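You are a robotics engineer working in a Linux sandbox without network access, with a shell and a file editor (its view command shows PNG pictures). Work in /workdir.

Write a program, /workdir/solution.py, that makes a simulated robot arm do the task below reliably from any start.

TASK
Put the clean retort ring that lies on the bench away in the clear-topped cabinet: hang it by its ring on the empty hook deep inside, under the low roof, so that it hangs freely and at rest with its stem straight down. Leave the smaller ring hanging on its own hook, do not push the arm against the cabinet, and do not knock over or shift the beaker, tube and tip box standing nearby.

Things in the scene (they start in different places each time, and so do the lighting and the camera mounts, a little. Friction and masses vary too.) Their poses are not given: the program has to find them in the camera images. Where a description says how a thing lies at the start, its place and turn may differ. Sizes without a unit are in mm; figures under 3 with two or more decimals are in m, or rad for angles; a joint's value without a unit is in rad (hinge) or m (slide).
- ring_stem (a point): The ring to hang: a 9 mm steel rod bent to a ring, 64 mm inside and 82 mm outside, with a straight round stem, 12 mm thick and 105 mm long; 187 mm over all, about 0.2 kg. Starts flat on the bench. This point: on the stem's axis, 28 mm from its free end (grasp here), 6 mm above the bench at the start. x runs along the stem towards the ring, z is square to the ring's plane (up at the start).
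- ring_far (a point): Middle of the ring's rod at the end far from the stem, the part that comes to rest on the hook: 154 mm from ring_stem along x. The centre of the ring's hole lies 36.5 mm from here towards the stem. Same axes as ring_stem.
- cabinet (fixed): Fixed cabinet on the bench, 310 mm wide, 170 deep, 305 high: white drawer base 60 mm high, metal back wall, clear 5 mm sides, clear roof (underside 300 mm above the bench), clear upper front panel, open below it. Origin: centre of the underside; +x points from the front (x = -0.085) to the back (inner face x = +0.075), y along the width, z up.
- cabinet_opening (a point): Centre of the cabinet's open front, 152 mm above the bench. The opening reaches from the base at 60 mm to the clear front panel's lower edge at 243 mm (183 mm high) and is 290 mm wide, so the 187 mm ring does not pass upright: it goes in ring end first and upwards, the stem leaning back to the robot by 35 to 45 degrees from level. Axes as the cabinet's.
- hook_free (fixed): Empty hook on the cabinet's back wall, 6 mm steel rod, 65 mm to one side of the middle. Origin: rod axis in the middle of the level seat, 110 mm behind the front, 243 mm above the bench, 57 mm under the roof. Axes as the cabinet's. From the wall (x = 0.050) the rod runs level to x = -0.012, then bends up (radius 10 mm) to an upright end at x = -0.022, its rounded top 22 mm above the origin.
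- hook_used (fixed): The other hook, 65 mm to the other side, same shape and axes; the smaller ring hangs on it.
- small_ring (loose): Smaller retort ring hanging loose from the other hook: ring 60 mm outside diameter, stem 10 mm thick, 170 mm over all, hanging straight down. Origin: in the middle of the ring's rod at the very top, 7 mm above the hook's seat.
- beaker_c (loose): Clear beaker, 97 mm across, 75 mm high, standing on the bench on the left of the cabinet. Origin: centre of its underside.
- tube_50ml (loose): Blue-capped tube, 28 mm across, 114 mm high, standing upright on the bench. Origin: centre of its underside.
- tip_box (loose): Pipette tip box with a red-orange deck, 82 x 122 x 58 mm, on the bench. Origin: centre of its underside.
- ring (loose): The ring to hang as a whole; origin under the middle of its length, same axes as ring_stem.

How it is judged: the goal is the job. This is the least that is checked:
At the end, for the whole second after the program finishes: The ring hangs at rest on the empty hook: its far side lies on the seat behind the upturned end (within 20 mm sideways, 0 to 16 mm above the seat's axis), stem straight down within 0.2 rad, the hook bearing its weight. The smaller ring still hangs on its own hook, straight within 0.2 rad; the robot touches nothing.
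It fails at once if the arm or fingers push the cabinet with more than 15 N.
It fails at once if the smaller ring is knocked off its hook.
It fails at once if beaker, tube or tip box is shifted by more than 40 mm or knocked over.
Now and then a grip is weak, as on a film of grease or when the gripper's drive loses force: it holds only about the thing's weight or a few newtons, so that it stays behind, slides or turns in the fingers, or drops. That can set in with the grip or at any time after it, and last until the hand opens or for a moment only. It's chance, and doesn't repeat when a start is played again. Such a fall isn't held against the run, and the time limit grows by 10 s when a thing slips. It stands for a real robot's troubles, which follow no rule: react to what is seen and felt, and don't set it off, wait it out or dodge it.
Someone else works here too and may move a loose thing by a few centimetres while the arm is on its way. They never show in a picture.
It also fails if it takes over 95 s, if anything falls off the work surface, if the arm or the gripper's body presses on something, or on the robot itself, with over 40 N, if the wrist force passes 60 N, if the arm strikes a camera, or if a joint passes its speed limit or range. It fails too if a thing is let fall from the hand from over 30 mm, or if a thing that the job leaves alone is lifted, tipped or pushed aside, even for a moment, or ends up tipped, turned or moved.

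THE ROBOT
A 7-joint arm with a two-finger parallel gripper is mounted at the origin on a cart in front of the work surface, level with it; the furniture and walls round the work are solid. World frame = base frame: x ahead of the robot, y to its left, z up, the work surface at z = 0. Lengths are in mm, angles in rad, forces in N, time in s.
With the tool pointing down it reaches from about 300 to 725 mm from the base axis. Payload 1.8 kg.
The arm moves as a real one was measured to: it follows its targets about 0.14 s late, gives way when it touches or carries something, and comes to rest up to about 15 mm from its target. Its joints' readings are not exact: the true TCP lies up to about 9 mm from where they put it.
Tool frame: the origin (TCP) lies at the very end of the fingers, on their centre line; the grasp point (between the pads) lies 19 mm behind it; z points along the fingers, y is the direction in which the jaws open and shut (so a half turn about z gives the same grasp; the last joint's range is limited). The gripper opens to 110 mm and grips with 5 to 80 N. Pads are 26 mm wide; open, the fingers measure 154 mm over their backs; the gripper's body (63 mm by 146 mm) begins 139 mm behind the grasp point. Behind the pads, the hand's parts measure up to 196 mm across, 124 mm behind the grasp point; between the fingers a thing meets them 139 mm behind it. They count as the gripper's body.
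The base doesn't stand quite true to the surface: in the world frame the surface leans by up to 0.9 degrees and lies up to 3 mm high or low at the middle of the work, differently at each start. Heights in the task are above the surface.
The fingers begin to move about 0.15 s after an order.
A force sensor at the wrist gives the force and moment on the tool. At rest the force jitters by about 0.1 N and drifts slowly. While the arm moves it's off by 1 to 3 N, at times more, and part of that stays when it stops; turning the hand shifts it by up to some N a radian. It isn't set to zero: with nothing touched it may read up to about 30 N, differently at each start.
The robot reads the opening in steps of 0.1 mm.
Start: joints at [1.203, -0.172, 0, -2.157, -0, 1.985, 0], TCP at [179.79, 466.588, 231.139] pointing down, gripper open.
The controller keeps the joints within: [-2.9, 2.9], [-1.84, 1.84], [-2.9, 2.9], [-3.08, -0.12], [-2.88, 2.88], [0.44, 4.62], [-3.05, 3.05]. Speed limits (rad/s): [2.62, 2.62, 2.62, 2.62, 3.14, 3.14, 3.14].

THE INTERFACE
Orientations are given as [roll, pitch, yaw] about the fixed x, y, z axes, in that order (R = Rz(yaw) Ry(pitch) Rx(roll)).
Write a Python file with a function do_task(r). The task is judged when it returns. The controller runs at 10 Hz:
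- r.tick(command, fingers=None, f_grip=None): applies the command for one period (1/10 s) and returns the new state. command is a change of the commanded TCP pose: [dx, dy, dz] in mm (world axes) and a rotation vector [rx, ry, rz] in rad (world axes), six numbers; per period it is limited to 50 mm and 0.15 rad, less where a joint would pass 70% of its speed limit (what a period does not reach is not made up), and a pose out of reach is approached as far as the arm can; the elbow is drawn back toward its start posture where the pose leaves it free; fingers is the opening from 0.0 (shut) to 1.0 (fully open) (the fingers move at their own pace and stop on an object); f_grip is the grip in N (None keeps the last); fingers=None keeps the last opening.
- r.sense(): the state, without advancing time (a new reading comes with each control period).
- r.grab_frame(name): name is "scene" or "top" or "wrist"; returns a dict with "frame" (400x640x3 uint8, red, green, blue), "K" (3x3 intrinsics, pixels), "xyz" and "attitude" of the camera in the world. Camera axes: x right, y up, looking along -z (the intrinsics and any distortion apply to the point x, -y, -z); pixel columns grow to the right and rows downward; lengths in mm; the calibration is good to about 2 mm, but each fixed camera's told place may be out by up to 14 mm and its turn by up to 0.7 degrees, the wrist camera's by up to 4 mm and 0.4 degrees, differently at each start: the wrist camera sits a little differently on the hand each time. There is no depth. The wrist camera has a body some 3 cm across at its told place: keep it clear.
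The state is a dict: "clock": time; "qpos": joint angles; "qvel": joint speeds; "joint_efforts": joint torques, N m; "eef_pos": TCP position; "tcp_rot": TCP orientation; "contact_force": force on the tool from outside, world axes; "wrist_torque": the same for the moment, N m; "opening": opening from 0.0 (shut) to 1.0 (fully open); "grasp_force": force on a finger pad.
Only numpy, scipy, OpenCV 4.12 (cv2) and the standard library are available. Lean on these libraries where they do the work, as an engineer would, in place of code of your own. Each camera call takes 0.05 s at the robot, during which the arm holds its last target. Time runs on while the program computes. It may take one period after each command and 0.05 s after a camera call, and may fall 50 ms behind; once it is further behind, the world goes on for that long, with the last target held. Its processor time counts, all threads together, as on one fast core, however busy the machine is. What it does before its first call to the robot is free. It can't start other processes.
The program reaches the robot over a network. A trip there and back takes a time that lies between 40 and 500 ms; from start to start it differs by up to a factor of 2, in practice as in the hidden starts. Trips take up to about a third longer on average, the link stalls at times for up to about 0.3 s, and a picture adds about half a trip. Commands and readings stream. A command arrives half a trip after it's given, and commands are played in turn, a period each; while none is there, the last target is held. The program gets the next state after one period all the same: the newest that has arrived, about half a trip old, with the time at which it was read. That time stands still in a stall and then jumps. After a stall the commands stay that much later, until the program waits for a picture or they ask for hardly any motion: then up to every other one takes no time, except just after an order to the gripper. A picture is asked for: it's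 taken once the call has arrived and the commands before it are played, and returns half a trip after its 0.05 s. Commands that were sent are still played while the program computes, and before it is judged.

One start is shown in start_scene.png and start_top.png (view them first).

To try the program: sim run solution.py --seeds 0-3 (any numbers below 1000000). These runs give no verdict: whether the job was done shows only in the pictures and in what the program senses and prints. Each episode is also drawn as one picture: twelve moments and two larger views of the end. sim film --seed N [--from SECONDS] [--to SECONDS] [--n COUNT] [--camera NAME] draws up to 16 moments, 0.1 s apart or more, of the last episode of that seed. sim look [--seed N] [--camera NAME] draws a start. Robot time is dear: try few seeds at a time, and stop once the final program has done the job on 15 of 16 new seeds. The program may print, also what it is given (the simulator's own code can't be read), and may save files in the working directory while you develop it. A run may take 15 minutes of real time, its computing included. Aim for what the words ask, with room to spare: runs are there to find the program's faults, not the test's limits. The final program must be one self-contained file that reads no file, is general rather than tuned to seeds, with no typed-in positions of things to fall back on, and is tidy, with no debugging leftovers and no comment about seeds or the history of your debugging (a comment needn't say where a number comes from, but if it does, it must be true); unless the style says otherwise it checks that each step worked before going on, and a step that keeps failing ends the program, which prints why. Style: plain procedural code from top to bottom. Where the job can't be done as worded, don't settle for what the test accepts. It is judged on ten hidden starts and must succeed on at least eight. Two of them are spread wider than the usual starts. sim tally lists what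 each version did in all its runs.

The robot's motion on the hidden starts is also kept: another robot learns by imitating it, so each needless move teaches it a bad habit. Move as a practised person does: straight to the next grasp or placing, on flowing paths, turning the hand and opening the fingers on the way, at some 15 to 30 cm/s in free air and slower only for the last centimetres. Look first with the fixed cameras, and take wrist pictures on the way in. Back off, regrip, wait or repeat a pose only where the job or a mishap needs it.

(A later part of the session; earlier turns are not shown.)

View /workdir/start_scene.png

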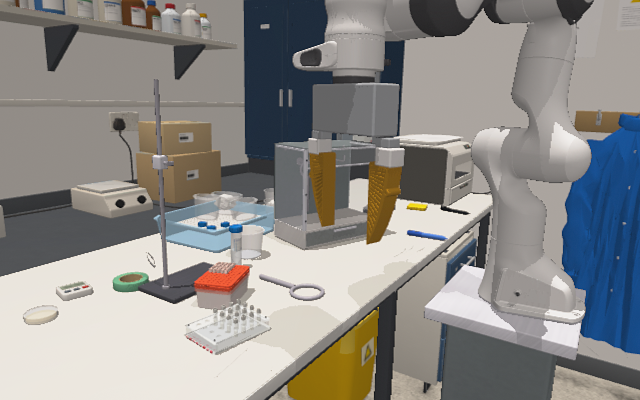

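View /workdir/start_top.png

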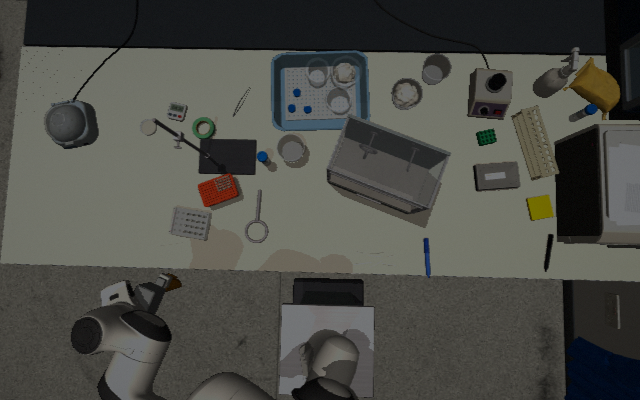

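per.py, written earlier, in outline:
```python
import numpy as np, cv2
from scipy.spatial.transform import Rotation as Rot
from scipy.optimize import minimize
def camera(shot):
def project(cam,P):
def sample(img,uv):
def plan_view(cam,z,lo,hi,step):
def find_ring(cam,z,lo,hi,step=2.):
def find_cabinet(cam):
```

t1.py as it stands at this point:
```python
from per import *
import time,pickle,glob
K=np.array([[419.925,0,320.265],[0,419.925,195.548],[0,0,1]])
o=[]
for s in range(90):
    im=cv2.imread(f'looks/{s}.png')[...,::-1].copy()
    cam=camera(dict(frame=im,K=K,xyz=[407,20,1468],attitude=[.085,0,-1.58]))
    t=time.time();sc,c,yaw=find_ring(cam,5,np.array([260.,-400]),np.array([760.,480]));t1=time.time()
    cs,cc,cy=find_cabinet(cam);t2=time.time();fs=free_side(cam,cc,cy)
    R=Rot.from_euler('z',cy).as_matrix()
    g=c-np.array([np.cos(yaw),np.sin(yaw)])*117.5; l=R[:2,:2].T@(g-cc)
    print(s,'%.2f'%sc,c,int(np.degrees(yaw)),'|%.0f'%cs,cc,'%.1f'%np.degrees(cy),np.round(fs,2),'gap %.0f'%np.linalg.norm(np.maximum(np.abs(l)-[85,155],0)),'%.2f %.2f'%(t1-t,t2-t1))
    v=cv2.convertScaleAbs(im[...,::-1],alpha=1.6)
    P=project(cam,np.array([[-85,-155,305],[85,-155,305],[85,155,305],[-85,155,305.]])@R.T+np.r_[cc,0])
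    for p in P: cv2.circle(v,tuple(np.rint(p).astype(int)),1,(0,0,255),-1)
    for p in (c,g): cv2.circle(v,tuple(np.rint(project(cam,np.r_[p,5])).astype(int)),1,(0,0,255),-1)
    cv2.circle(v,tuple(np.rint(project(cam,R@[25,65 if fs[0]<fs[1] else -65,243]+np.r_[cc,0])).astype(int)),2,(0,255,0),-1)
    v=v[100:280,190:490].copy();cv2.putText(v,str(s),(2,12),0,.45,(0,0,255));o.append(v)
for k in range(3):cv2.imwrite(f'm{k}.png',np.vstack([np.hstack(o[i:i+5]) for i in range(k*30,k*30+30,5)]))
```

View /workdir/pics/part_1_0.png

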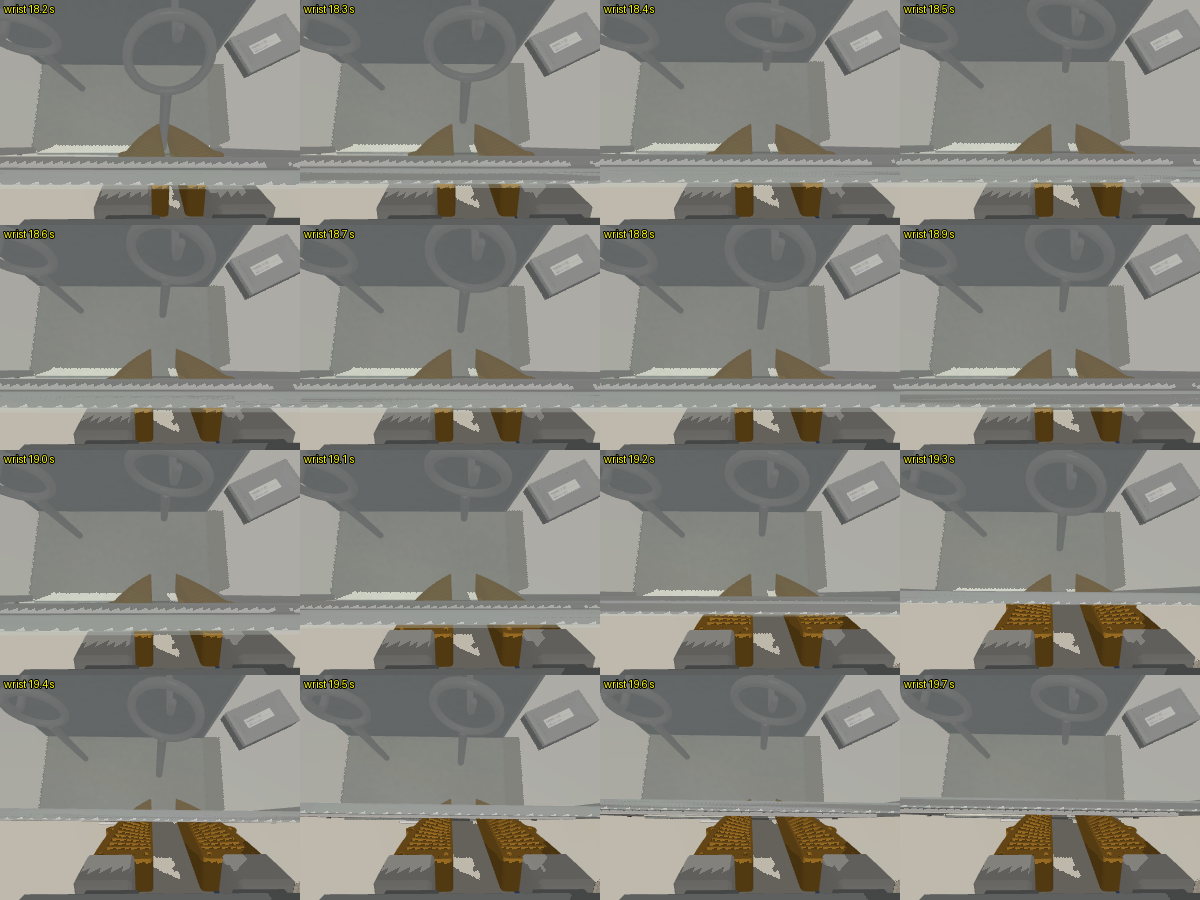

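```bash
cd /workdir; cat > b1.py <<'E'
from per import *
import pickle,glob
from scipy.optimize import least_squares
np.set_printoptions(precision=2,suppress=True,linewidth=200)
g=sorted(glob.glob('d/log_*'));S={}
for j,p in((2,g[2]),(3,g[3])):
    for t,n,f,s,k in pickle.load(open(p,'rb'))['shots']:
        if n=='wrist':S[t+str(j)]=camera(f)
O=[]
def add(v,k,du,dY,lab,*pts):
    for X,Y in pts:O.append((v,lab,np.array([(X+.5)/k-.5+du,(Y-dY+.5)/k-.5])))
A=('mid3',4,0,0);B=('mid3',4,320,720);H=('hook3',2,0,1440);E=('end2',4,320,480);M=('mid2',4,0,0)
add(*A,'barTB',(0,178),(1280,191));add(*B,'barTB',(700,921),(1200,928));add(*A,'barBF',(0,280),(1000,290));add(*B,'barBF',(700,1020),(1000,1023))
add(*A,'LB',(0,449),(400,563));add(*A,'LF',(0,525),(300,593));add(*B,'RB',(700,1198),(1000,1051));add(*B,'RF',(640,1297),(1200,1100))
add(*A,'ff',(600,624),(1100,625));add(*B,'ff',(400,1351));add(*A,'fl',(428,100),(425,500));add(*B,'fr',(501,800),(497,1200))
add(*H,'wb',(400,1614),(680,1616),(800,1617));add(*H,'wl',(50,1452),(120,1502));add(*H,'wr',(965,1455),(910,1525));add(*H,'fl',(286,1650),(281,1850));add(*H,'fr',(838,1750),(836,1860))
add(*H,'hr',(719,1445),(719,1540));add(*H,'hl',(228,1450),(227,1560));add(*H,'tip',(728,1584));add(*H,'ri',(1198,1460),(1212,1900));add(*H,'ro',(1271,1460),(1279,1900))
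add(*H,'barBB',(300,1929),(900,1928));add(*H,'barTF',(300,1957));add(*H,'rb',(300,1967),(1100,1968));add(*H,'rf',(300,1999),(1100,1997));add(*H,'LB2',(20,1904),(280,1886));add(*H,'LF2',(20,1926),(280,1906));add(*H,'RB2',(840,1886),(1200,1926))
add(*E,'barTB',(700,866),(1150,851));add(*E,'barBF',(400,957),(900,942));add(*E,'RB',(700,1087),(950,962));add(*E,'RF',(640,1185),(1200,978));add(*E,'wb',(50,609),(450,598));add(*E,'ff',(200,1246),(450,1239));add(*E,'rtop',(100,576),(800,551));add(*E,'fr',(484,700),(505,1100))
add(*M,'LB',(0,224),(380,322));add(*M,'LF',(0,307),(280,362));add(*M,'ff',(600,378),(1000,369))
names='b0 b1 bz p0 p1 py0 py1 ff fy wy r0 r1 ry0 ry1 rz0 rz1'.split();d0=np.array([-88,-78,251,-85,-75,145,155,-85,155,155,-85,-78,147,155,298,305.])
def line(lab,d):
    d=dict(zip(names,d));g=lambda *a:np.array([d[x] if isinstance(x,str) else x for x in a],float);X,Y,Z=np.eye(3);m=np.array([1,-1,1])
    return dict(barTB=(g('b1',0,'bz'),Y),barBF=(g('b0',0,243),Y),barBB=(g('b1',0,243),Y),barTF=(g('b0',0,'bz'),Y),LB=(g('p1','py0',150),Z),LF=(g('p0','py1',150),Z),RB=(g('p1','py0',150)*m,Z),RF=(g('p0','py1',150)*m,Z),
     LB2=(g('p1','py1',150),Z),RB2=(g('p1','py1',150)*m,Z),LF2=(g('p0','py0',150),Z),ff=(g('ff',0,60),Y),fl=(g(0,'fy',60),X),fr=(g(0,'fy',60)*m,X),wb=(g(75,0,60),Y),wl=(g(75,'wy',100),Z),wr=(g(75,'wy',100)*m,Z),hr=(g(25,-65,243),X),hl=(g(25,65,243),X),tip=(g(3,-65,262),Y),
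     ri=(g(0,'ry0','rz0')*m,X),ro=(g(0,'ry1','rz1')*m,X),rb=(g('r1',0,'rz0'),Y),rf=(g('r0',0,'rz1'),Y),rtop=(g('r0',0,'rz0'),Y))[lab]
V=['mid3','hook3','end2','mid2']
def res(x):
    o=[]
    for v,lab,uv in O:
        e=x[22+6*V.index(v):][:6]+x[:6];R=Rot.from_rotvec(e[3:]).as_matrix();P,T=line(lab,x[6:22])
        a,b=project(S[v],np.array([P,P+T*5])@R.T+e[:3]);t=(b-a)/np.linalg.norm(b-a);o.append(t[0]*(uv-a)[1]-t[1]*(uv-a)[0])
    return np.r_[np.array(o)/.4,(x[6:22]-d0)/5,x[22:]/np.tile([1.5,1.5,1.5,.003,.003,.003],4)]
r=least_squares(res,np.r_[583,-244,3,0,0,-.35,d0,np.zeros(24)],loss='soft_l1',x_scale='jac');print(r.x[:6],dict(zip(names,r.x[6:22].round(1).tolist())),r.x[22:].reshape(4,6))
print([(o[1],round(float(e*.4),1)) for o,e in zip(O,r.fun) if abs(e)>1.5])
E
python3 b1.py
```

```text
[ 582.97 -242.79    8.87    0.01   -0.01   -0.35] {'b0': -86.1, 'b1': -79.7, 'bz': 246.4, 'p0': -84.8, 'p1': -75.8, 'py0': 147.6, 'py1': 158.5, 'ff': -86.5, 'fy': 153.3, 'wy': 154.0, 'r0': -84.9, 'r1': -81.1, 'ry0': 147.9, 'ry1': 153.3, 'rz0': 293.9, 'rz1': 301.2} [[-0.12 -0.24 -0.39  0.    0.    0.  ]
 [-0.61 -0.5  -0.07 -0.   -0.   -0.  ]
 [-0.2   0.3  -0.43 -0.   -0.   -0.  ]
 [ 1.1   0.43  1.05  0.    0.    0.  ]]
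[('RF', -1.0), ('wl', -0.7), ('fr', 1.0), ('ro', 2.3), ('ro', -1.6), ('rb', 0.7), ('rb', -0.8), ('LF2', 4.2), ('LF2', -1.3), ('RB2', 0.7), ('RB2', -1.1), ('RF', -1.2), ('fr', 1.5), ('LF', -0.7)]
```

```bash
cd /workdir; cat > solution.py <<'E'
"""Hang the retort ring on the empty hook in the clear-topped cabinet.

The stem is gripped with the hand leaning towards the ring, so that the ring later
points upwards while the hand is still nearly upright; only so does the arm fit between
its own base and the cabinet. Ring and hook are measured in the same wrist pictures,
which cancels most of the errors of the camera mount and of the joint readings.

Units are mm, rad, N. Frames are 4x4 matrices. The ring's frame lies at ring_far.
A hand pose is [x, y, z, yaw, roll, pitch]; a positive pitch raises the camera's side.
"""
import itertools

import cv2
import numpy as np
from scipy.spatial.transform import Rotation

cv2.setNumThreads(1)
DEG = np.pi / 180

# ---------------------------------------------------------------- things
RING_RADIUS, RING_ROD, STEM_ROD = 36.5, 4.5, 6.0
STEM_START, STEM_END = 77.5, 182.5          # from ring_far
HOOK_Y, HOOK_Z, TIP_X, WALL_X, FLOOR_Z = 65.0, 243.0, 3.0, 75.0, 60.0
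SEAT_Z = HOOK_Z + 3 + RING_ROD              # ring_far when the ring lies on the hook
CABINET_BOXES = np.array([
    [[-88, -158, 0], [85, 158, 60]], [[-88, -158, 240], [-78, 158, 305]],
    [[-88, -158, 297], [85, 158, 305]], [[75, -158, 0], [85, 158, 305]],
    [[-88, 145, 0], [85, 158, 305]], [[-88, -158, 0], [85, -145, 305]]], float)

# ---------------------------------------------------------------- robot
LINKS = [(0, 333, 0), (0, 0, -90), (0, 316, 90), (82.5, 0, 90), (-82.5, 384, -90), (0, 0, 90), (88, 0, 90)]
TOOL_LENGTH = 348.3
JOINT_LOW = np.array([-2.9, -1.84, -2.9, -3.08, -2.88, 0.44, -3.05])
JOINT_HIGH = np.array([2.9, 1.84, 2.9, -0.12, 2.88, 4.62, 3.05])
JOINT_SPEED = np.array([2.62] * 4 + [3.14] * 3)
ELBOW_PULL = np.array([0, 0, 0.07, 0, 0.07, 0, 0])      # per period, towards zero
EYE = np.eye(4)                                         # wrist camera in the tool frame
EYE[:3, :3] = Rotation.from_euler('YZ', [-0.2516, 90 * DEG]).as_matrix()
EYE[:3, 3] = 84.1, -16.1, -222.0
FULL_OPENING, PAD_HALF_WIDTH = 110.0, 13.0

# ---------------------------------------------------------------- choices
OPENING, GRIP, LIGHT_GRIP = 33.0, 80.0, 8.0
LEAN, LEAST_LEAN = 30 * DEG, 17 * DEG       # of the hand towards the ring
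MOST_PITCH = 27 * DEG                       # beyond this the wrist flips over at the cabinet
GRASP_AT = 146.0                            # from ring_far
CARRY_Z, FAST = 165.0, 260.0
TIME_LIMIT = 92.0


class Failed(Exception):
    """A step could not be made to work."""


# ================================================================ geometry

def frame(pose):
    """Frame(s) of pose(s) [x, y, z, yaw, roll, pitch]."""
    pose = np.asarray(pose, float)
    flat = pose.reshape(-1, 6)
    out = np.tile(np.eye(4), (len(flat), 1, 1))
    out[:, :3, :3] = Rotation.from_euler('ZXY', flat[:, 3:] * [1, 1, -1]).as_matrix()
    out[:, :3, 3] = flat[:, :3]
    return out.reshape(pose.shape[:-1] + (4, 4))


def pose_of(T, near_yaw=0.0):
    yaw, roll, pitch = Rotation.from_matrix(T[:3, :3]).as_euler('ZXY')
    return np.r_[T[:3, 3], near_yaw + (yaw - near_yaw + np.pi) % (2 * np.pi) - np.pi, roll, -pitch]


FLIP = np.diag([1.0, -1, -1, 1])


def tool_frame(pose):
    return frame(pose) @ FLIP


def apply(T, points):
    return np.asarray(points, float) @ np.swapaxes(T[..., :3, :3], -1, -2) + T[..., None, :3, 3]


def grid(*axes):
    return np.stack(np.meshgrid(*axes, indexing='ij'), -1).reshape(-1, len(axes)).astype(float)


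def steps(reach, step):
    count = int(reach / step + 1e-6)
    return np.arange(-count, count + 1) * step


# ================================================================ edge models and pictures
# A model has one row per edge sample: point, direction, and the signed distance of the
# visible edge from that point (the radius, for the two outlines of a rod).

def edge(a, b, count, radius=0.0):
    points = np.linspace(a, b, count)
    along = np.tile((points[-1] - points[0]) / np.linalg.norm(points[-1] - points[0]), (count, 1))
    return np.vstack([np.c_[points, along, np.full(count, side)] for side in sorted({-radius, radius})])


def ring_model(stem_end):
    t = np.linspace(-2.85, 2.85, 36)
    circle = np.c_[RING_RADIUS * (np.cos(t) - 1), RING_RADIUS * np.sin(t), 0 * t, -np.sin(t), np.cos(t), 0 * t]
    return np.vstack([np.c_[circle, np.full(len(t), side)] for side in (-RING_ROD, RING_ROD)]
                     + [edge((-STEM_START - 4, 0, 0), (-stem_end, 0, 0), int((stem_end - STEM_START) / 5), STEM_ROD)])


def both_sides(a, b, count, radius=0.0):
    return np.vstack([edge(np.multiply(a, (1, s, 1)), np.multiply(b, (1, s, 1)), count, radius) for s in (1, -1)])


WHOLE_RING, HELD_RING = ring_model(STEM_END - 3), ring_model(125)
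WALL_FOOT = edge((75, -145, 60), (75, 145, 60), 20)
FLOOR_SIDES = both_sides((-70, 154, 60), (70, 154, 60), 8)
CABINET_FROM_TOP = np.vstack([
    edge((85, -150, 305), (85, 150, 305), 24), WALL_FOOT, edge((-85, -150, 303), (-85, 150, 303), 12),
    both_sides((-80, 155, 303), (80, 155, 303), 14), both_sides((5, HOOK_Y, HOOK_Z), (68, HOOK_Y, HOOK_Z), 7, 3.5)])
CABINET_FROM_FRONT = np.vstack([
    edge((-79.7, -140, 246.4), (-79.7, 140, 246.4), 20), edge((-86.1, -140, 243), (-86.1, 140, 243), 20),
    both_sides((-75.8, 147.6, 70), (-75.8, 147.6, 220), 12), both_sides((-84.8, 158.5, 70), (-84.8, 158.5, 220), 12),
    edge((-86.5, -140, 60), (-86.5, 140, 60), 20), FLOOR_SIDES, WALL_FOOT])
CABINET_THROUGH_ROOF = np.vstack([
    WALL_FOOT, FLOOR_SIDES, both_sides((75, 154, 65), (75, 154, 200), 12),
    both_sides((10, HOOK_Y, HOOK_Z), (55, HOOK_Y, HOOK_Z), 12, 3.0),
    both_sides((-75.8, 158.5, 70), (-75.8, 158.5, 200), 8)])


def make_view(shot):
    """A picture with its camera frame (z forward, y down), gradients and edge directions."""
    T = np.eye(4)
    T[:3, :3], T[:3, 3] = Rotation.from_euler('xyz', shot['attitude']).as_matrix(), shot['xyz']
    image = np.ascontiguousarray(shot['frame'])
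    smooth = cv2.GaussianBlur(cv2.log(image.astype(np.float32) + 16), (0, 0), 0.7)
    gx, gy = (cv2.Sobel(smooth, cv2.CV_32F, dx, 1 - dx, scale=1 / 8) for dx in (1, 0))
    xx, xy, yy = (cv2.transform(a * b, np.ones((1, 3)) / 3) for a, b in ((gx, gx), (gx, gy), (gy, gy)))
    weight = 1 / (xx + yy + 0.012 ** 2)
    return dict(image=image, K=np.asarray(shot['K'], float), T=T @ FLIP, tensor=cv2.merge([xx, xy, yy]),
                direction=cv2.merge([(xx - yy) * weight, 2 * xy * weight]))


def project(view, points):
    """Pixels and depths of points in the world."""
    local = (points - view['T'][:3, 3]) @ view['T'][:3, :3] @ view['K'].T
    depth = np.maximum(local[..., 2:], 1.0)
    return local[..., :2] / depth, depth


def sample(image, pixels):
    rows = pixels.reshape(-1, pixels.shape[-2], 2).astype(np.float32)
    return cv2.remap(image, rows, None, cv2.INTER_LINEAR).reshape(pixels.shape[:-1] + image.shape[2:])


def outline(view, model, T):
    """Pixels and unit normals of a model's edges."""
    pixels, depth = project(view, apply(T, model[:, :3]))
    along = project(view, apply(T, model[:, :3] + model[:, 3:6]))[0] - pixels
    normal = along[..., ::-1] * [1, -1] / (np.linalg.norm(along, axis=-1, keepdims=True) + 1e-9)
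    return pixels + normal * model[:, 6:] * view['K'][0, 0] / depth, normal


def refine(view, model, guess, spread):
    """Pull a model onto the nearest edges. spread is how far the guess may be out, along and
    about its own axes. Returns the frame and the share of the visible edges that were found."""
    offsets, change, nudges = np.arange(-7, 7.1, 0.5), np.zeros(6), np.diag([0.2] * 3 + [0.002] * 3)
    for reach in (4, 3, 2, 1.5, 1.2, 1):
        pixels, normal = outline(view, model, guess @ frame(np.vstack([change, change + nudges])))
        n = normal[0]
        xx, xy, yy = np.moveaxis(sample(view['tensor'], pixels[0][:, None] + offsets[:, None] * n[:, None]), -1, 0)
        across = xx * n[:, :1] ** 2 + 2 * xy * n[:, :1] * n[:, 1:] + yy * n[:, 1:] ** 2
        before, here, after = across[:, :-2], across[:, 1:-1], across[:, 2:]
        peak = (here > before) & (here >= after) & (here > 0.7 * (xx + yy)[:, 1:-1])
        place = offsets[1:-1] + 0.25 * (after - before) * peak / np.maximum(2 * here - before - after, 1e-12)
        merit = peak * here / (here + 0.008 ** 2) * np.exp(-0.5 * (place / reach) ** 2)
        best = np.arange(len(model)), merit.argmax(1)
        weight = np.sqrt(merit[best])
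        slopes = (((pixels[1:] - pixels[0]) * n).sum(-1) / nudges.sum(1)[:, None]).T
        change = change + np.linalg.lstsq(np.vstack([slopes * weight[:, None], np.diag(1 / np.asarray(spread))]),
                                          np.r_[place[best] * weight, -change / spread], rcond=None)[0]
    visible = ((pixels[0] > 2) & (pixels[0] < np.array(view['image'].shape[1::-1]) - 3)).all(1)
    return guess @ frame(change), merit[best].sum() / max(visible.sum(), 0.6 * len(model))


def search(view, model, frames, shifts, spread, blur, tries=5):
    """Try a model in every frame with every shift (world axes) and refine the likeliest places."""
    field = cv2.GaussianBlur(view['direction'], (0, 0), blur)
    moved = (shifts @ view['T'][:3, :3] @ view['K'].T).astype(np.float32)
    scores = []
    for T in frames:
        pixels, normal = outline(view, model, T)
        depth = project(view, apply(T, model[:, :3]))[1]
        u, v, w = (np.c_[pixels * depth, depth].T.astype(np.float32)[k] + moved[:, k:k + 1] for k in range(3))
        w = np.maximum(w, 1)
        wanted = np.c_[normal[:, 0] ** 2 - normal[:, 1] ** 2, 2 * normal.prod(1)].astype(np.float32)
        scores.append(cv2.remap(field, u / w, v / w, cv2.INTER_LINEAR).reshape(len(shifts), -1) @ wanted.ravel())
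    scores, fits = np.array(scores), []
    for _ in range(tries):
        i, j = np.unravel_index(scores.argmax(), scores.shape)
        guess = frames[i].copy()
        guess[:3, 3] += shifts[j]
        fits.append(refine(view, model, guess, spread))
        scores[max(i - 1, 0):i + 2, np.linalg.norm(shifts - shifts[j], axis=1) < 5] = -np.inf
    return max(fits, key=lambda fit: fit[1])


def plan_view(view, z, low, high, step):
    """The picture as a map of the level plane at height z; rows run along y."""
    x, y = np.meshgrid(np.arange(low[0], high[0], step), np.arange(low[1], high[1], step))
    return sample(view['image'], project(view, np.dstack([x, y, np.full(x.shape, z)]))[0])


# ================================================================ finding things

REACH_LOW, REACH_HIGH = np.array([180.0, -520]), np.array([790.0, 520])


def lying_rings(view, z, low, high, step=2.0):
    """The likeliest frames of a ring lying level at height z: a grey circle with a stem."""
    image = plan_view(view, z, low, high, step)
    contrast = np.log(image + np.float32(8)) - np.log(cv2.medianBlur(image, 15) + np.float32(8))
    red, green, blue = cv2.split(contrast)
    mark = np.minimum(np.abs(red + green + blue) / 0.45 + np.maximum(blue - red, 0) / 0.1, 1)
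    mark *= (np.abs(green - red) < 0.25) & (np.abs(blue - red) < 0.5)
    radius = np.hypot(*np.meshgrid(steps(56, step), steps(56, step)))
    rod, beside = np.abs(radius - RING_RADIUS) < 3.5, (radius < 27) | (np.abs(radius - 50) < 4)
    roundness = cv2.filter2D(mark, -1, rod / rod.sum() - beside / beside.sum())
    yaws = np.arange(0, 360, 1.5) * DEG
    ahead, left = np.c_[np.cos(yaws), np.sin(yaws)][:, None], np.c_[-np.sin(yaws), np.cos(yaws)][:, None]
    stem = -np.arange(46, 142, 4.0)[:, None] * ahead
    found = []
    for row, column in np.argwhere((roundness == cv2.dilate(roundness, np.ones((9, 9)))) & (roundness > 0.2)):
        lines = [sample(mark, (stem + side * left) / step + [column, row]).mean(1) for side in (-14, -3, 0, 3, 14)]
        straightness = np.mean(lines[1:4], 0) - (lines[0] + lines[4]) / 2
        k = straightness.argmax()
        far = low + step * np.array([column, row]) + RING_RADIUS * ahead[k, 0]
        found.append((roundness[row, column] * straightness[k], frame([*far, z, yaws[k], 0, 0])))
    return sorted(found, key=lambda item: -item[0])[:3]


def find_ring_from_top(view, heights):
    found = [item for z in heights for item in lying_rings(view, z + STEM_ROD, REACH_LOW, REACH_HIGH)]
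    score, ring = max(found, key=lambda item: item[0], default=(0, None))
    return ring if score > 0.15 else None


def find_ring_from_wrist(view, around, heights, reach=190.0):
    fits = [refine(view, WHOLE_RING, guess, [8, 8, 8, 0.1, 0.02, 0.02]) for z in heights
            for _, guess in lying_rings(view, z + STEM_ROD, around[:2] - reach, around[:2] + reach)]
    ring, quality = max(fits, key=lambda fit: fit[1], default=(None, 0))
    return ring if quality > 0.5 else None


def find_cabinet(view):
    """The cabinet's frame from the top picture, and the side (+1 left, -1 right) of the empty hook."""
    middle = np.r_[(REACH_LOW + REACH_HIGH) / 2, 0]
    cabinet = search(view, CABINET_FROM_TOP[::3], frame(grid(*middle[:, None], steps(48, 4) * DEG, [0], [0])),
                     grid(steps(280, 8), steps(440, 8), [0]), [8, 8, 3, 0.05, 0.004, 0.004], 1.5, 4)[0]
    cabinet, quality = search(view, CABINET_FROM_TOP, cabinet @ frame(grid([0], [0], [0], steps(3, 1) * DEG, [0], [0])),
                              grid(steps(20, 2), steps(20, 2), [0]), [4, 4, 3, 0.03, 0.004, 0.004], 0.5, 3)
    if quality < 0.4:
        raise Failed('the cabinet was not found in the top picture')
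    # The smaller ring shows as edges on both sides of its hook.
    strength = np.sqrt(view['tensor'][..., 0] + view['tensor'][..., 2])
    beside = grid(np.arange(-2, 34, 3), [-26, -22, -18, -14, -10, 10, 14, 18, 22, 26], [230])
    busy = {side: sample(np.minimum(strength, 0.04), project(view, apply(cabinet, beside + [0, side * HOOK_Y, 0]))[0]).mean()
            for side in (1, -1)}
    return cabinet, min(busy, key=busy.get)


def fit_cabinet_from_front(view, cabinet):
    frames = cabinet @ frame(grid([0], [0], [0], steps(2, 2) * DEG, [0], [0]))
    shifts = grid(steps(33, 3), steps(32, 4), steps(16, 4)) @ cabinet[:3, :3].T
    cabinet, quality = search(view, CABINET_FROM_FRONT, frames, shifts, [5, 5, 5, 0.03, 0.01, 0.01], 2.5, 6)
    return cabinet if quality > 0.45 else None


def fit_cabinet_through_roof(view, cabinet):
    cabinet, quality = search(view, CABINET_THROUGH_ROOF, cabinet[None], grid(*[steps(9, 1.5)] * 3),
                              [3, 3, 3, 0.01, 0.01, 0.01], 1.2, 3)
    return cabinet if quality > 0.4 else None


def tool_in(view):
    return view['T'] @ np.linalg.inv(EYE)


def ring_in_tool(lean, roll, distance):
    """The ring's frame in the tool frame, for a stem gripped at a distance from ring_far."""
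    return FLIP @ frame([0, 0, 0, 0, 0, lean]) @ frame([distance, 0, 0, 0, -roll, 0])


def lean_of(held):
    return np.arctan2(-held[2, 0], held[0, 0])


def fit_held_ring(view, expected):
    """The ring's frame in the tool frame, also if it has turned or slid; None if it is not seen."""
    tool, spread = tool_in(view), [4, 4, 4, 0.03, 0.1, 0.05]
    ring, quality = search(view, HELD_RING, (tool @ expected)[None], grid(*[steps(8, 2)] * 3), spread, 1.5, 2)
    if quality < 0.6:
        turned = tool @ frame(grid([0], [0], [0], [0], [0], np.arange(-8, 100, 4) * DEG)) @ expected
        fits = [search(view, HELD_RING, turned @ frame([slide, 0, 0, 0, 0, 0]), grid(*[steps(6, 3)] * 3), spread, 2, 2)
                for slide in (-12, 0, 12, 24)]
        ring, quality = max(fits + [(ring, quality)], key=lambda fit: fit[1])
    return np.linalg.inv(tool) @ ring if quality > 0.45 else None


def fit_hanging_ring(view, cabinet, side):
    """The ring's frame in the cabinet's frame if it is seen on the hook, else None."""
    upright = frame([0, 0, 0, 0, 0, 90 * DEG])
    poses = grid([25], [side * HOOK_Y], [SEAT_Z], steps(56, 8) * DEG, [0], steps(8, 4) * DEG)
    shifts = grid(np.arange(-16, 36, 2), steps(4, 2), [0]) @ cabinet[:3, :3].T
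    ring, quality = search(view, WHOLE_RING, cabinet @ frame(poses) @ upright, shifts, [2, 3, 4, 0.05, 0.1, 0.05], 1.5, 3)
    return np.linalg.inv(cabinet) @ ring if quality > 0.4 else None


# ================================================================ planning

def hand_spheres(opening):
    """[x, y, z, radius] in the tool frame: fingers, their carriers, body, camera, wrist."""
    half = opening / 2
    fingers = [(x, s * (half + 3 + z / 14), -z, 4 + z / 14) for z in range(0, 120, 14) for x in (-6, 6) for s in (-1, 1)]
    carriers = [(0, s * (half + y), -z, 18) for z in (143, 155) for y in (5, 27) for s in (-1, 1)]
    body = [(x, y, -z, 14) for x in (-20, 20) for y in (-62, -21, 21, 62) for z in (169, 200, 230)]
    wrist = [(*EYE[:3, 3], 20), (0, 0, -270, 55), (55, 55, -275, 30), (0, 0, -348, 65)]
    return np.array(fingers + carriers + body + wrist, float)


OPEN_HAND, SHUT_HAND = hand_spheres(OPENING), hand_spheres(2 * STEM_ROD)
RING_SPHERES = np.c_[WHOLE_RING[::6, :3], np.full(len(WHOLE_RING[::6]), STEM_ROD)]


def clearance(poses, spheres, cabinet):
    """For each hand pose, the least distance of the spheres from the cabinet and the robot's column."""
    points = apply(tool_frame(poses), spheres[:, :3])
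    local = apply(np.linalg.inv(cabinet), points)[..., None, :]
    outside = np.maximum(CABINET_BOXES[:, 0] - local, local - CABINET_BOXES[:, 1])
    gap = (np.linalg.norm(np.maximum(outside, 0), axis=-1) + np.minimum(outside.max(-1), 0)).min(-1)
    return (np.minimum(gap, np.linalg.norm(points[..., :2], axis=-1) - 100) - spheres[:, 3]).min(-1)


def between(poses, count=8):
    return np.vstack([np.linspace(a, b, count) for a, b in zip(poses, poses[1:])])


def follow_joints(joints, poses):
    """The joint angles with which the controller will follow the poses, one period each."""
    out = []
    for goal in tool_frame(poses):
        T, axes = np.eye(4), []
        for (a, d, twist), angle in zip(LINKS, joints):
            c, s, ct, st = np.cos(angle), np.sin(angle), np.cos(twist * DEG), np.sin(twist * DEG)
            T = T @ [[c, -s, 0, a], [s * ct, c * ct, -st, -st * d], [s * st, c * st, ct, ct * d], [0, 0, 0, 1]]
            axes.append(T[:3, 2:])
        axes, tcp = np.array(axes), T[:3, 3] + TOOL_LENGTH * T[:3, 2]
        jacobian = np.c_[np.cross(axes[..., 0], tcp - axes[..., 1]), 300 * axes[..., 0]].T
        error = np.r_[goal[:3, 3] - tcp, 300 * cv2.Rodrigues(goal[:3, :3] @ T[:3, :3].T)[0].ravel()]
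        pull = -ELBOW_PULL * joints
        joints = joints + pull + jacobian.T @ np.linalg.solve(jacobian @ jacobian.T + np.eye(6), error - jacobian @ pull)
        out.append(joints)
    return np.array(out)


def trajectory(start, legs, blend=5):
    """One pose per period along legs of (pose, speed), with rounded corners and soft ends."""
    corners, times = np.array([start] + [pose for pose, _ in legs]), [0.0]
    for a, (b, speed) in zip(corners, legs):
        turning = max(abs(b[3] - a[3]) / 1.25, np.linalg.norm(b[4:] - a[4:]) / 0.6) * max(1, 100 / speed)
        times.append(times[-1] + max(np.linalg.norm(b[:3] - a[:3]) / speed, turning, 0.05))
    clock = np.arange(2 - blend, np.ceil(times[-1] * 10) + blend) / 10
    window = np.hanning(blend + 2)[1:-1]
    return np.array([np.convolve(np.interp(clock, times, c), window / window.sum(), 'valid') for c in corners.T]).T


def raised(pose, height):
    return pose + [0, 0, height, 0, 0, 0]


def backed_off(pose, distance):
    return pose - np.r_[tool_frame(pose)[:3, 2] * distance, 0, 0, 0]


def grasp_poses(ring, style, near_yaw):
    """The poses from which to look, to look again, and to grip, for a style of grasp."""
    lean, roll, twist, distance, slanting = style
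    stem = apply(ring, [[-distance, 0, 0]])[0]
    lift = PAD_HALF_WIDTH * abs(np.sin(lean)) + OPENING / 2 * abs(np.sin(roll)) - STEM_ROD
    grasp = np.r_[stem + [0, 0, lift], pose_of(ring, near_yaw)[3] + twist, roll, -lean]
    grasp[:2] -= (lift * np.tan(roll)) * np.array([np.sin(grasp[3]), -np.cos(grasp[3])]) * -1
    if slanting:
        return backed_off(grasp, 140), backed_off(grasp, 36), grasp
    return raised(grasp, 125) * [1, 1, 1, 1, 1, 0.3], raised(backed_off(grasp, 24), 10), grasp


def route(start, goal, spheres, cabinet):
    """Legs from start to goal: straight if that is free, else round the cabinet's front."""
    ways = [[start, goal]]
    for x, y, share in itertools.product((-190, -230, -270), (-120, 0, 120, 200, 280), (0.2, 0.5, 0.8)):
        via = start + share * (goal - start)
        via[:2], via[2] = apply(cabinet, [[x, y, 0]])[0, :2], max(start[2], goal[2])
        ways.append([start, via, goal])
    length = [sum(np.linalg.norm((b - a) * [1, 1, 1, 150, 150, 150]) for a, b in zip(way, way[1:])) for way in ways]
    best, least = None, np.inf
    for k in np.argsort(length):
        if length[k] >= least:
            break
        poses = between(ways[k], 24 // (len(ways[k]) - 1))
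        gaps = clearance(poses, spheres, cabinet)
        tight = np.maximum(min(45, gaps[0], gaps[-1]) - gaps, 0).max()
        folded = np.maximum(285 - np.linalg.norm(poses[:, :2], axis=1), 0).max()
        cost = length[k] + 20 * tight + 5 * folded
        if cost < least:
            best, least = ways[k], cost
    return [(pose, FAST) for pose in best[1:]]


def grasp_styles():
    """(lean, roll, twist, distance, slanting), the most desirable first, and what each costs."""
    styles = list(itertools.product(np.array([30, 25, 20, 0, -18, -32]) * DEG, np.array([0, 8, -8, 16, -16]) * DEG,
                                    np.array([0, 7, -7, 14, -14]) * DEG, (GRASP_AT, 132, 160), (False, True)))
    costs = [(LEAN - lean) / DEG * 0.5 + 60 * (lean < LEAST_LEAN) + abs(roll) / DEG * 0.7 + abs(twist) / DEG * 0.5
             + abs(distance - GRASP_AT) * 0.4 + slanting for lean, roll, twist, distance, slanting in styles]
    return [(styles[k], costs[k]) for k in np.argsort(costs)]


GRASP_STYLES = grasp_styles()


def plan_grasp(arm, ring, cabinet, hovering=False):
    """The best style of grasp that keeps clear of the cabinet and of the joints' limits, and its yaw."""
    outward = np.arctan2(*apply(ring, [[-GRASP_AT, 0, 0]])[0, 1::-1])
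    best, least = None, np.inf
    for style, cost in GRASP_STYLES:
        if cost >= least:
            break
        poses = grasp_poses(ring, style, arm['pose'][3] if hovering else outward)
        gap = clearance(between(poses, 3), OPEN_HAND, cabinet).min()
        cost += 3 * max(25 - gap, 0)
        if cost >= least or gap < 8:
            continue
        for turns in (0, -1, 1):
            hover, near, grasp = (pose + [0, 0, 0, 2 * np.pi * turns, 0, 0] for pose in poses)
            if abs(grasp[3] - outward) > 200 * DEG:
                continue
            joints = follow_joints(arm['state']['qpos'], trajectory(arm['pose'], [(hover, FAST), (near, 120), (grasp, 40)]))
            margin = np.minimum(joints - JOINT_LOW, JOINT_HIGH - joints)[5:].min()
            haste = (np.abs(np.diff(joints[3:], axis=0)) * 10 / JOINT_SPEED).max()
            total = cost + 600 * max(0.08 - margin, 0) + 100 * max(haste - 0.68, 0)
            if total < least:
                best, least = (style, grasp[3]), total
    if best is None:
        raise Failed('the ring lies where the hand cannot reach its stem')
    return best


def pose_at_cabinet(cabinet, side, held, x, z, rise):
    """The hand pose that holds ring_far at (x, z) in line with the hook, the stem rising at that angle."""
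    pose = np.r_[0, 0, 0, pose_of(cabinet)[3], 0, min(rise * DEG - lean_of(held), MOST_PITCH)]
    pose[:3] = apply(cabinet, [[x, side * HOOK_Y, z]])[0] - (tool_frame(pose) @ held)[:3, 3]
    return pose


# ================================================================ moving and sensing

def measured_pose(state, near_yaw):
    T = np.eye(4)
    T[:3, :3], T[:3, 3] = Rotation.from_euler('xyz', state['tcp_rot']).as_matrix(), state['eef_pos']
    return pose_of(T @ FLIP, near_yaw)


def step(r, arm, pose, opening=None, grip=None, trim=True):
    """One period towards a pose. While trim is on, the arm's sag and friction are made up for."""
    if arm['state']['clock'] > arm['deadline']:
        raise Failed('the time is up')
    sent, last = pose + arm['trim'], arm['history'][-1][6:]
    turn = Rotation.from_matrix(frame(sent)[:3, :3] @ frame(last)[:3, :3].T).as_rotvec()
    state = r.tick(np.r_[sent[:3] - last[:3], turn], None if opening is None else opening / FULL_OPENING, grip)
    arm['history'] = arm['history'][1:] + [np.r_[pose, sent]]
    if trim and state['clock'] > arm['state']['clock']:
        # The reading answers to an order some periods old: take the one it lies nearest to.
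        here, ages = measured_pose(state, pose[3]), np.arange(2.5, 7.1, 0.25)
        past = np.array([np.interp(-ages, np.arange(-8, 1), c) for c in np.transpose(arm['history'])]).T
        k = np.argmin(np.linalg.norm((past[:, :6] - here) * [1, 1, 1, 200, 200, 200], axis=1) + 0.05 * np.abs(ages - 4))
        arm['trim'] = arm['trim'] + 0.25 * (past[k, 6:] - here - arm['trim'])
    arm['pose'], arm['state'] = np.array(pose), state
    return state


def wait(r, arm, periods, opening=None, grip=None):
    for k in range(periods):
        step(r, arm, arm['pose'], opening if k == 0 else None, grip if k == 0 else None, trim=False)


def stem_between_fingers(arm):
    return 3 < arm['state']['opening'] * FULL_OPENING < 15


def grip_is_firm(arm):
    return stem_between_fingers(arm) and arm['state']['grasp_force'] > GRIP / 3


def move(r, arm, legs, opening=None, carrying=False):
    """Follow the legs. Stops and returns False on a collision or if a carried ring's grip gives way."""
    force, pressed = arm['state']['contact_force'], 0
    for k, pose in enumerate(trajectory(arm['pose'], legs)):
        state = step(r, arm, pose, opening if k == 0 else None)
        pressed = pressed + 1 if np.linalg.norm(state['contact_force'] - force) > 12 else 0
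        force = force + 0.1 * (state['contact_force'] - force) * (not pressed)
        if carrying and (pressed >= 2 or not grip_is_firm(arm)):
            return False
    return True


def lower_until_contact(r, arm, legs, speed, force, depth):
    """Follow the legs and go on straight down by at most depth, until something bears the hand."""
    start = legs[-1][0]
    poses, forces, heights = trajectory(arm['pose'], legs + [(raised(start, -depth), speed)]), [], []
    for pose in poses:
        state = step(r, arm, pose, trim=pose[2] > start[2] - 3)
        forces.append(state['contact_force'][2])
        heights.append(state['eef_pos'][2])
        if len(forces) > 5 and heights[-1] < start[2] + 6:
            rise = min(forces[-2:]) - np.median(forces[:-2])
            if rise > 3 * force or (rise > force and heights[-3] - heights[-1] < 0.13 * speed):
                rest = np.r_[arm['pose'][:2], heights[-1], arm['pose'][3:]]
                arm['trim'][2] = max(arm['trim'][2] + arm['pose'][2] - rest[2], arm['trim'][2] - 3)
                step(r, arm, rest, trim=False)
                arm['history'] = arm['history'][-1:] * 9
                return True
    return False


def look(r, arm, camera='wrist'):
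    view = make_view(r.grab_frame(camera))
    arm['history'] = arm['history'][3:] + arm['history'][-1:] * 3
    arm['state'] = r.sense()
    return view


# ================================================================ the steps of the job

def pick(r, arm, ring, cabinet):
    """Grip the stem and lift. Returns the ring's frame in the tool frame (or None) and where it lay."""
    style, yaw = plan_grasp(arm, ring, cabinet)
    move(r, arm, route(arm['pose'], grasp_poses(ring, style, yaw)[0], OPEN_HAND, cabinet), opening=OPENING)
    for stage in (0, 1, 1, 1):
        seen = find_ring_from_wrist(look(r, arm), apply(ring, [[-90, 0, 0]])[0], [ring[2, 3] - STEM_ROD])
        if seen is None:
            return None, ring
        shift = np.linalg.norm((apply(seen, [[-style[3], 0, 0]]) - apply(ring, [[-style[3], 0, 0]]))[0, :2])
        ring = seen
        if stage == 1 and shift < 12:
            break
        if shift > 12 or stage == 0:
            style, yaw = plan_grasp(arm, ring, cabinet, hovering=True)
        move(r, arm, [(grasp_poses(ring, style, yaw)[1], 170)])
    grasp = grasp_poses(ring, style, yaw)[2]
    if not lower_until_contact(r, arm, [(raised(grasp, 16), 60), (raised(grasp, 5), 40)], 20, 2.5, 30):
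        return None, ring
    if arm['state']['eef_pos'][2] > grasp[2] + 8:       # a finger has landed on something
        return None, ring
    wait(r, arm, 3, opening=0.0, grip=GRIP)
    for _ in range(12):
        if grip_is_firm(arm):
            break
        wait(r, arm, 1)
    if not grip_is_firm(arm):
        return None, ring
    move(r, arm, [(raised(backed_off(arm['pose'], 15), 40), 150)])
    return check_held(r, arm, look(r, arm), ring_in_tool(style[0], style[1], style[3])), ring


def check_held(r, arm, view, expected):
    """The ring's frame in the tool frame, or None if the fingers are empty."""
    if not stem_between_fingers(arm):
        return None
    held = fit_held_ring(view, expected)
    if held is None:        # hidden by the fingers, so it hangs down from them
        held = ring_in_tool(-90 * DEG - arm['pose'][5], 0, GRASP_AT)
    return held


def fit_to_hang(arm, held):
    return held is not None and grip_is_firm(arm) and lean_of(held) > LEAST_LEAN


def with_ring(held):
    return np.vstack([SHUT_HAND, np.c_[apply(held, RING_SPHERES[:, :3]), RING_SPHERES[:, 3]]])


def back_out(r, arm, cabinet, opening=None):
    """Draw the hand out of the cabinet, if it is in there."""
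    x, y, z = apply(np.linalg.inv(cabinet), [arm['pose'][:3]])[0]
    if x > -215 and abs(y) < 145:
        inside, outside = arm['pose'].copy(), arm['pose'].copy()
        inside[:3] = apply(cabinet, [[min(x, -125), y, min(z, 135)]])[0]
        outside[:3], outside[5] = apply(cabinet, [[-235, y, 150]])[0], 0
        move(r, arm, [(inside, 100), (outside, 150)], opening=opening)


def set_down(r, arm, held, spot, cabinet):
    """Lay the ring on a free spot of the bench, far end first, letting it turn in the fingers."""
    distance, pose = np.linalg.norm(held[:3, 3]), pose_of(spot, np.arctan2(spot[1, 3], spot[0, 3]))
    pose[4:] = 0
    droop = np.clip(-lean_of(held), 0, 80 * DEG)
    pitch = -max(lean_of(held), 0)

    def on_arc(angle):
        tcp = apply(frame(pose), [[-distance * np.cos(angle), 0, distance * np.sin(angle)]])[0]
        return np.r_[tcp, pose[3], 0, pitch]

    touching = on_arc(droop)
    if np.linalg.norm(arm['pose'][:2] - touching[:2]) > distance + 20:
        height = CARRY_Z + 0.6 * distance * np.sin(droop)
        start, goal = arm['pose'].copy(), touching.copy()
        start[2] = goal[2] = height
        move(r, arm, [(start, 150)] + route(start, goal, with_ring(held), cabinet))
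    move(r, arm, [(raised(touching, 15), 150)])
    wait(r, arm, 1, grip=LIGHT_GRIP if droop > 5 * DEG else GRIP)
    arc = [(raised(on_arc(angle), -3), 80) for angle in np.linspace(droop, 0, 7) if angle > 8 * DEG]
    lower_until_contact(r, arm, arc + [(raised(on_arc(0), 10), 50)], 20, 3.5, 30)
    wait(r, arm, 5, opening=OPENING)


def find_again(r, arm, cabinet, spot):
    """Look for a ring that is not in the hand: first below the hand, then over the whole bench."""
    above = arm['pose'] * [1, 1, 0, 1, 1, 0.3] + [0, 0, max(arm['pose'][2], 140), 0, 0, 0]
    if clearance(above[None], OPEN_HAND, cabinet)[0] < 15:
        above = backed_off(arm['pose'], max(140 - arm['pose'][2], 0))
    wait(r, arm, 4, opening=OPENING)
    move(r, arm, [(above, 170)])
    heights = [spot[2, 3] - STEM_ROD, cabinet[2, 3] + FLOOR_Z]
    ring = find_ring_from_wrist(look(r, arm), above, heights, 300.0)
    if ring is None:
        ring = find_ring_from_top(look(r, arm, 'top'), heights)
    if ring is None:
        move(r, arm, route(arm['pose'], arm['home'], OPEN_HAND, cabinet))
        ring = find_ring_from_top(look(r, arm, 'top'), heights)
    if ring is None:
        raise Failed('the ring is lost: no camera sees it lying within reach')
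    return ring


def hook_on(r, arm, held, cabinet, side):
    """Carry the ring in and rest it on the hook. Returns success, and the ring and cabinet as last seen."""
    def at(x, z, rise):
        return pose_at_cabinet(cabinet, side, held, x, z, rise)

    start, before = arm['pose'].copy(), at(-125, 215, lean_of(held) / DEG)
    start[2] = max(start[2], CARRY_Z)
    upright = start * [1, 1, 1, 1, 1, 0.3]
    if clearance(upright[None], with_ring(held), cabinet)[0] > 40:
        start = upright
    legs = [(start, 200)] + route(start, before, with_ring(held), cabinet) + [(at(-42, 220, 48), 160)]
    if not move(r, arm, legs, carrying=True):
        return False, held, cabinet

    view = look(r, arm)
    held, seen = check_held(r, arm, view, held), fit_cabinet_from_front(view, cabinet)
    if seen is None or not fit_to_hang(arm, held):
        return False, held, cabinet
    cabinet = seen
    if not move(r, arm, [(at(-20, 250, 50), 90), (at(-17, 282, 50), 80), (at(20, 282, 50), 60)], carrying=True):
        return False, held, cabinet

    view = look(r, arm)
    held, seen = check_held(r, arm, view, held), fit_cabinet_through_roof(view, cabinet)
    if seen is None or not fit_to_hang(arm, held):
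        return False, held, cabinet
    cabinet = seen
    seated = lower_until_contact(r, arm, [(at(19, 272, 53), 40), (at(16, SEAT_Z + 6, 57), 40)], 20, 1.2, 24)
    return seated, held, cabinet


def let_go(r, arm, cabinet, side):
    """Open, draw back, and watch until the ring hangs still. False if it is not on the hook."""
    wait(r, arm, 3, opening=OPENING)
    move(r, arm, [(backed_off(arm['pose'], 45), 100)])
    ends, misses = [], 0
    for _ in range(30):
        view = look(r, arm)
        ring = fit_hanging_ring(view, cabinet, side)
        misses = misses + 1 if ring is None else 0
        if misses == 4:
            return False
        if ring is not None:
            ends.append(apply(ring, [[-STEM_END, 0, 0]])[0])
            if len(ends) >= 4 and np.ptp(ends[-4:], axis=0)[:2].max() < 1.5 and ring[2, 0] > np.cos(0.15):
                return True
        wait(r, arm, 2)
    raise Failed('the ring is on the hook but does not come to rest hanging straight')


def do_job(r, arm):
    view = look(r, arm, 'top')
    cabinet, side = find_cabinet(view)
    ring = find_ring_from_top(view, [0.0])
    if ring is None:
        raise Failed('the ring was not found in the top picture')
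    spot = None
    for _ in range(5):
        held, ring = pick(r, arm, ring, cabinet)
        spot = ring if spot is None else spot
        for _ in range(3):
            if not fit_to_hang(arm, held):
                break
            seated, held, cabinet = hook_on(r, arm, held, cabinet, side)
            if seated and let_go(r, arm, cabinet, side):
                return
            back_out(r, arm, cabinet)
            held = None if held is None else check_held(r, arm, look(r, arm), held)
        print('The ring is not hung yet: it has to be gripped anew.')
        if held is not None:
            set_down(r, arm, held, spot, cabinet)
        ring = find_again(r, arm, cabinet, spot)
    raise Failed('five grips in a row did not get the ring onto the hook')


def do_task(r):
    state = r.sense()
    home = measured_pose(state, state['qpos'][0])
    arm = dict(state=state, home=home, pose=home, trim=np.zeros(6), history=[np.r_[home, home]] * 9,
               deadline=state['clock'] + TIME_LIMIT)
    try:
        do_job(r, arm)
        print('Done: the ring hangs at rest on the hook.')
    except Failed as reason:
        print('Stopped:', reason)
E
cat > t2.py <<'E'
import solution as S,time,pickle,glob,cv2,numpy as np
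from solution import *
np.set_printoptions(precision=2,suppress=True,linewidth=200)
K=np.array([[419.925,0,320.265],[0,419.925,195.548],[0,0,1]])
o=[];out=[]
Q=[]
_s=S.search
def spy(*a,**k):
    r=_s(*a,**k);Q.append(r[1]);return r
S.search=spy
for s in range(90):
    im=cv2.imread(f'looks/{s}.png')[...,::-1].copy()
    t=time.time();v=make_view(dict(frame=im,K=K,xyz=[407,20,1468],attitude=[.085,0,-1.58]));t0=time.time()
    f=lying_rings(v,6,REACH_LOW,REACH_HIGH);t1=time.time()
    try:cab,side=find_cabinet(v)
    except Failed: print('FAIL');cab=np.eye(4)
    t2=time.time();out.append((f[0][1],cab,side))
    print(s,np.array([x[0] for x in f]),pose_of(cab),side,np.array(Q[-2:]),'%.2f %.2f %.2f'%(t0-t,t1-t0,t2-t1))
    w=cv2.convertScaleAbs(im[...,::-1],alpha=1.6)
    for p in project(v,apply(cab,grid([-85,85],[-155,155],[305])))[0]: cv2.circle(w,tuple(np.rint(p).astype(int)),1,(0,0,255),-1)
    for p in project(v,apply(f[0][1],[[-36.5,0,0],[-154,0,0]]))[0]: cv2.circle(w,tuple(np.rint(p).astype(int)),1,(0,0,255),-1)
    cv2.circle(w,tuple(np.rint(project(v,apply(cab,[[3,65*side,243]]))[0][0]).astype(int)),1,(0,255,0),-1)
    w=w[100:280,190:490].copy();cv2.putText(w,str(s),(2,12),0,.45,(0,0,255));o.append(w)
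pickle.dump(out,open('d/scenes.pkl','wb'))
for k in range(3):cv2.imwrite(f'm{k}.png',np.vstack([np.hstack(o[i:i+5]) for i in range(k*30,k*30+30,5)]))
E
export OMP_NUM_THREADS=1 OPENBLAS_NUM_THREADS=1; python3 t2.py
```

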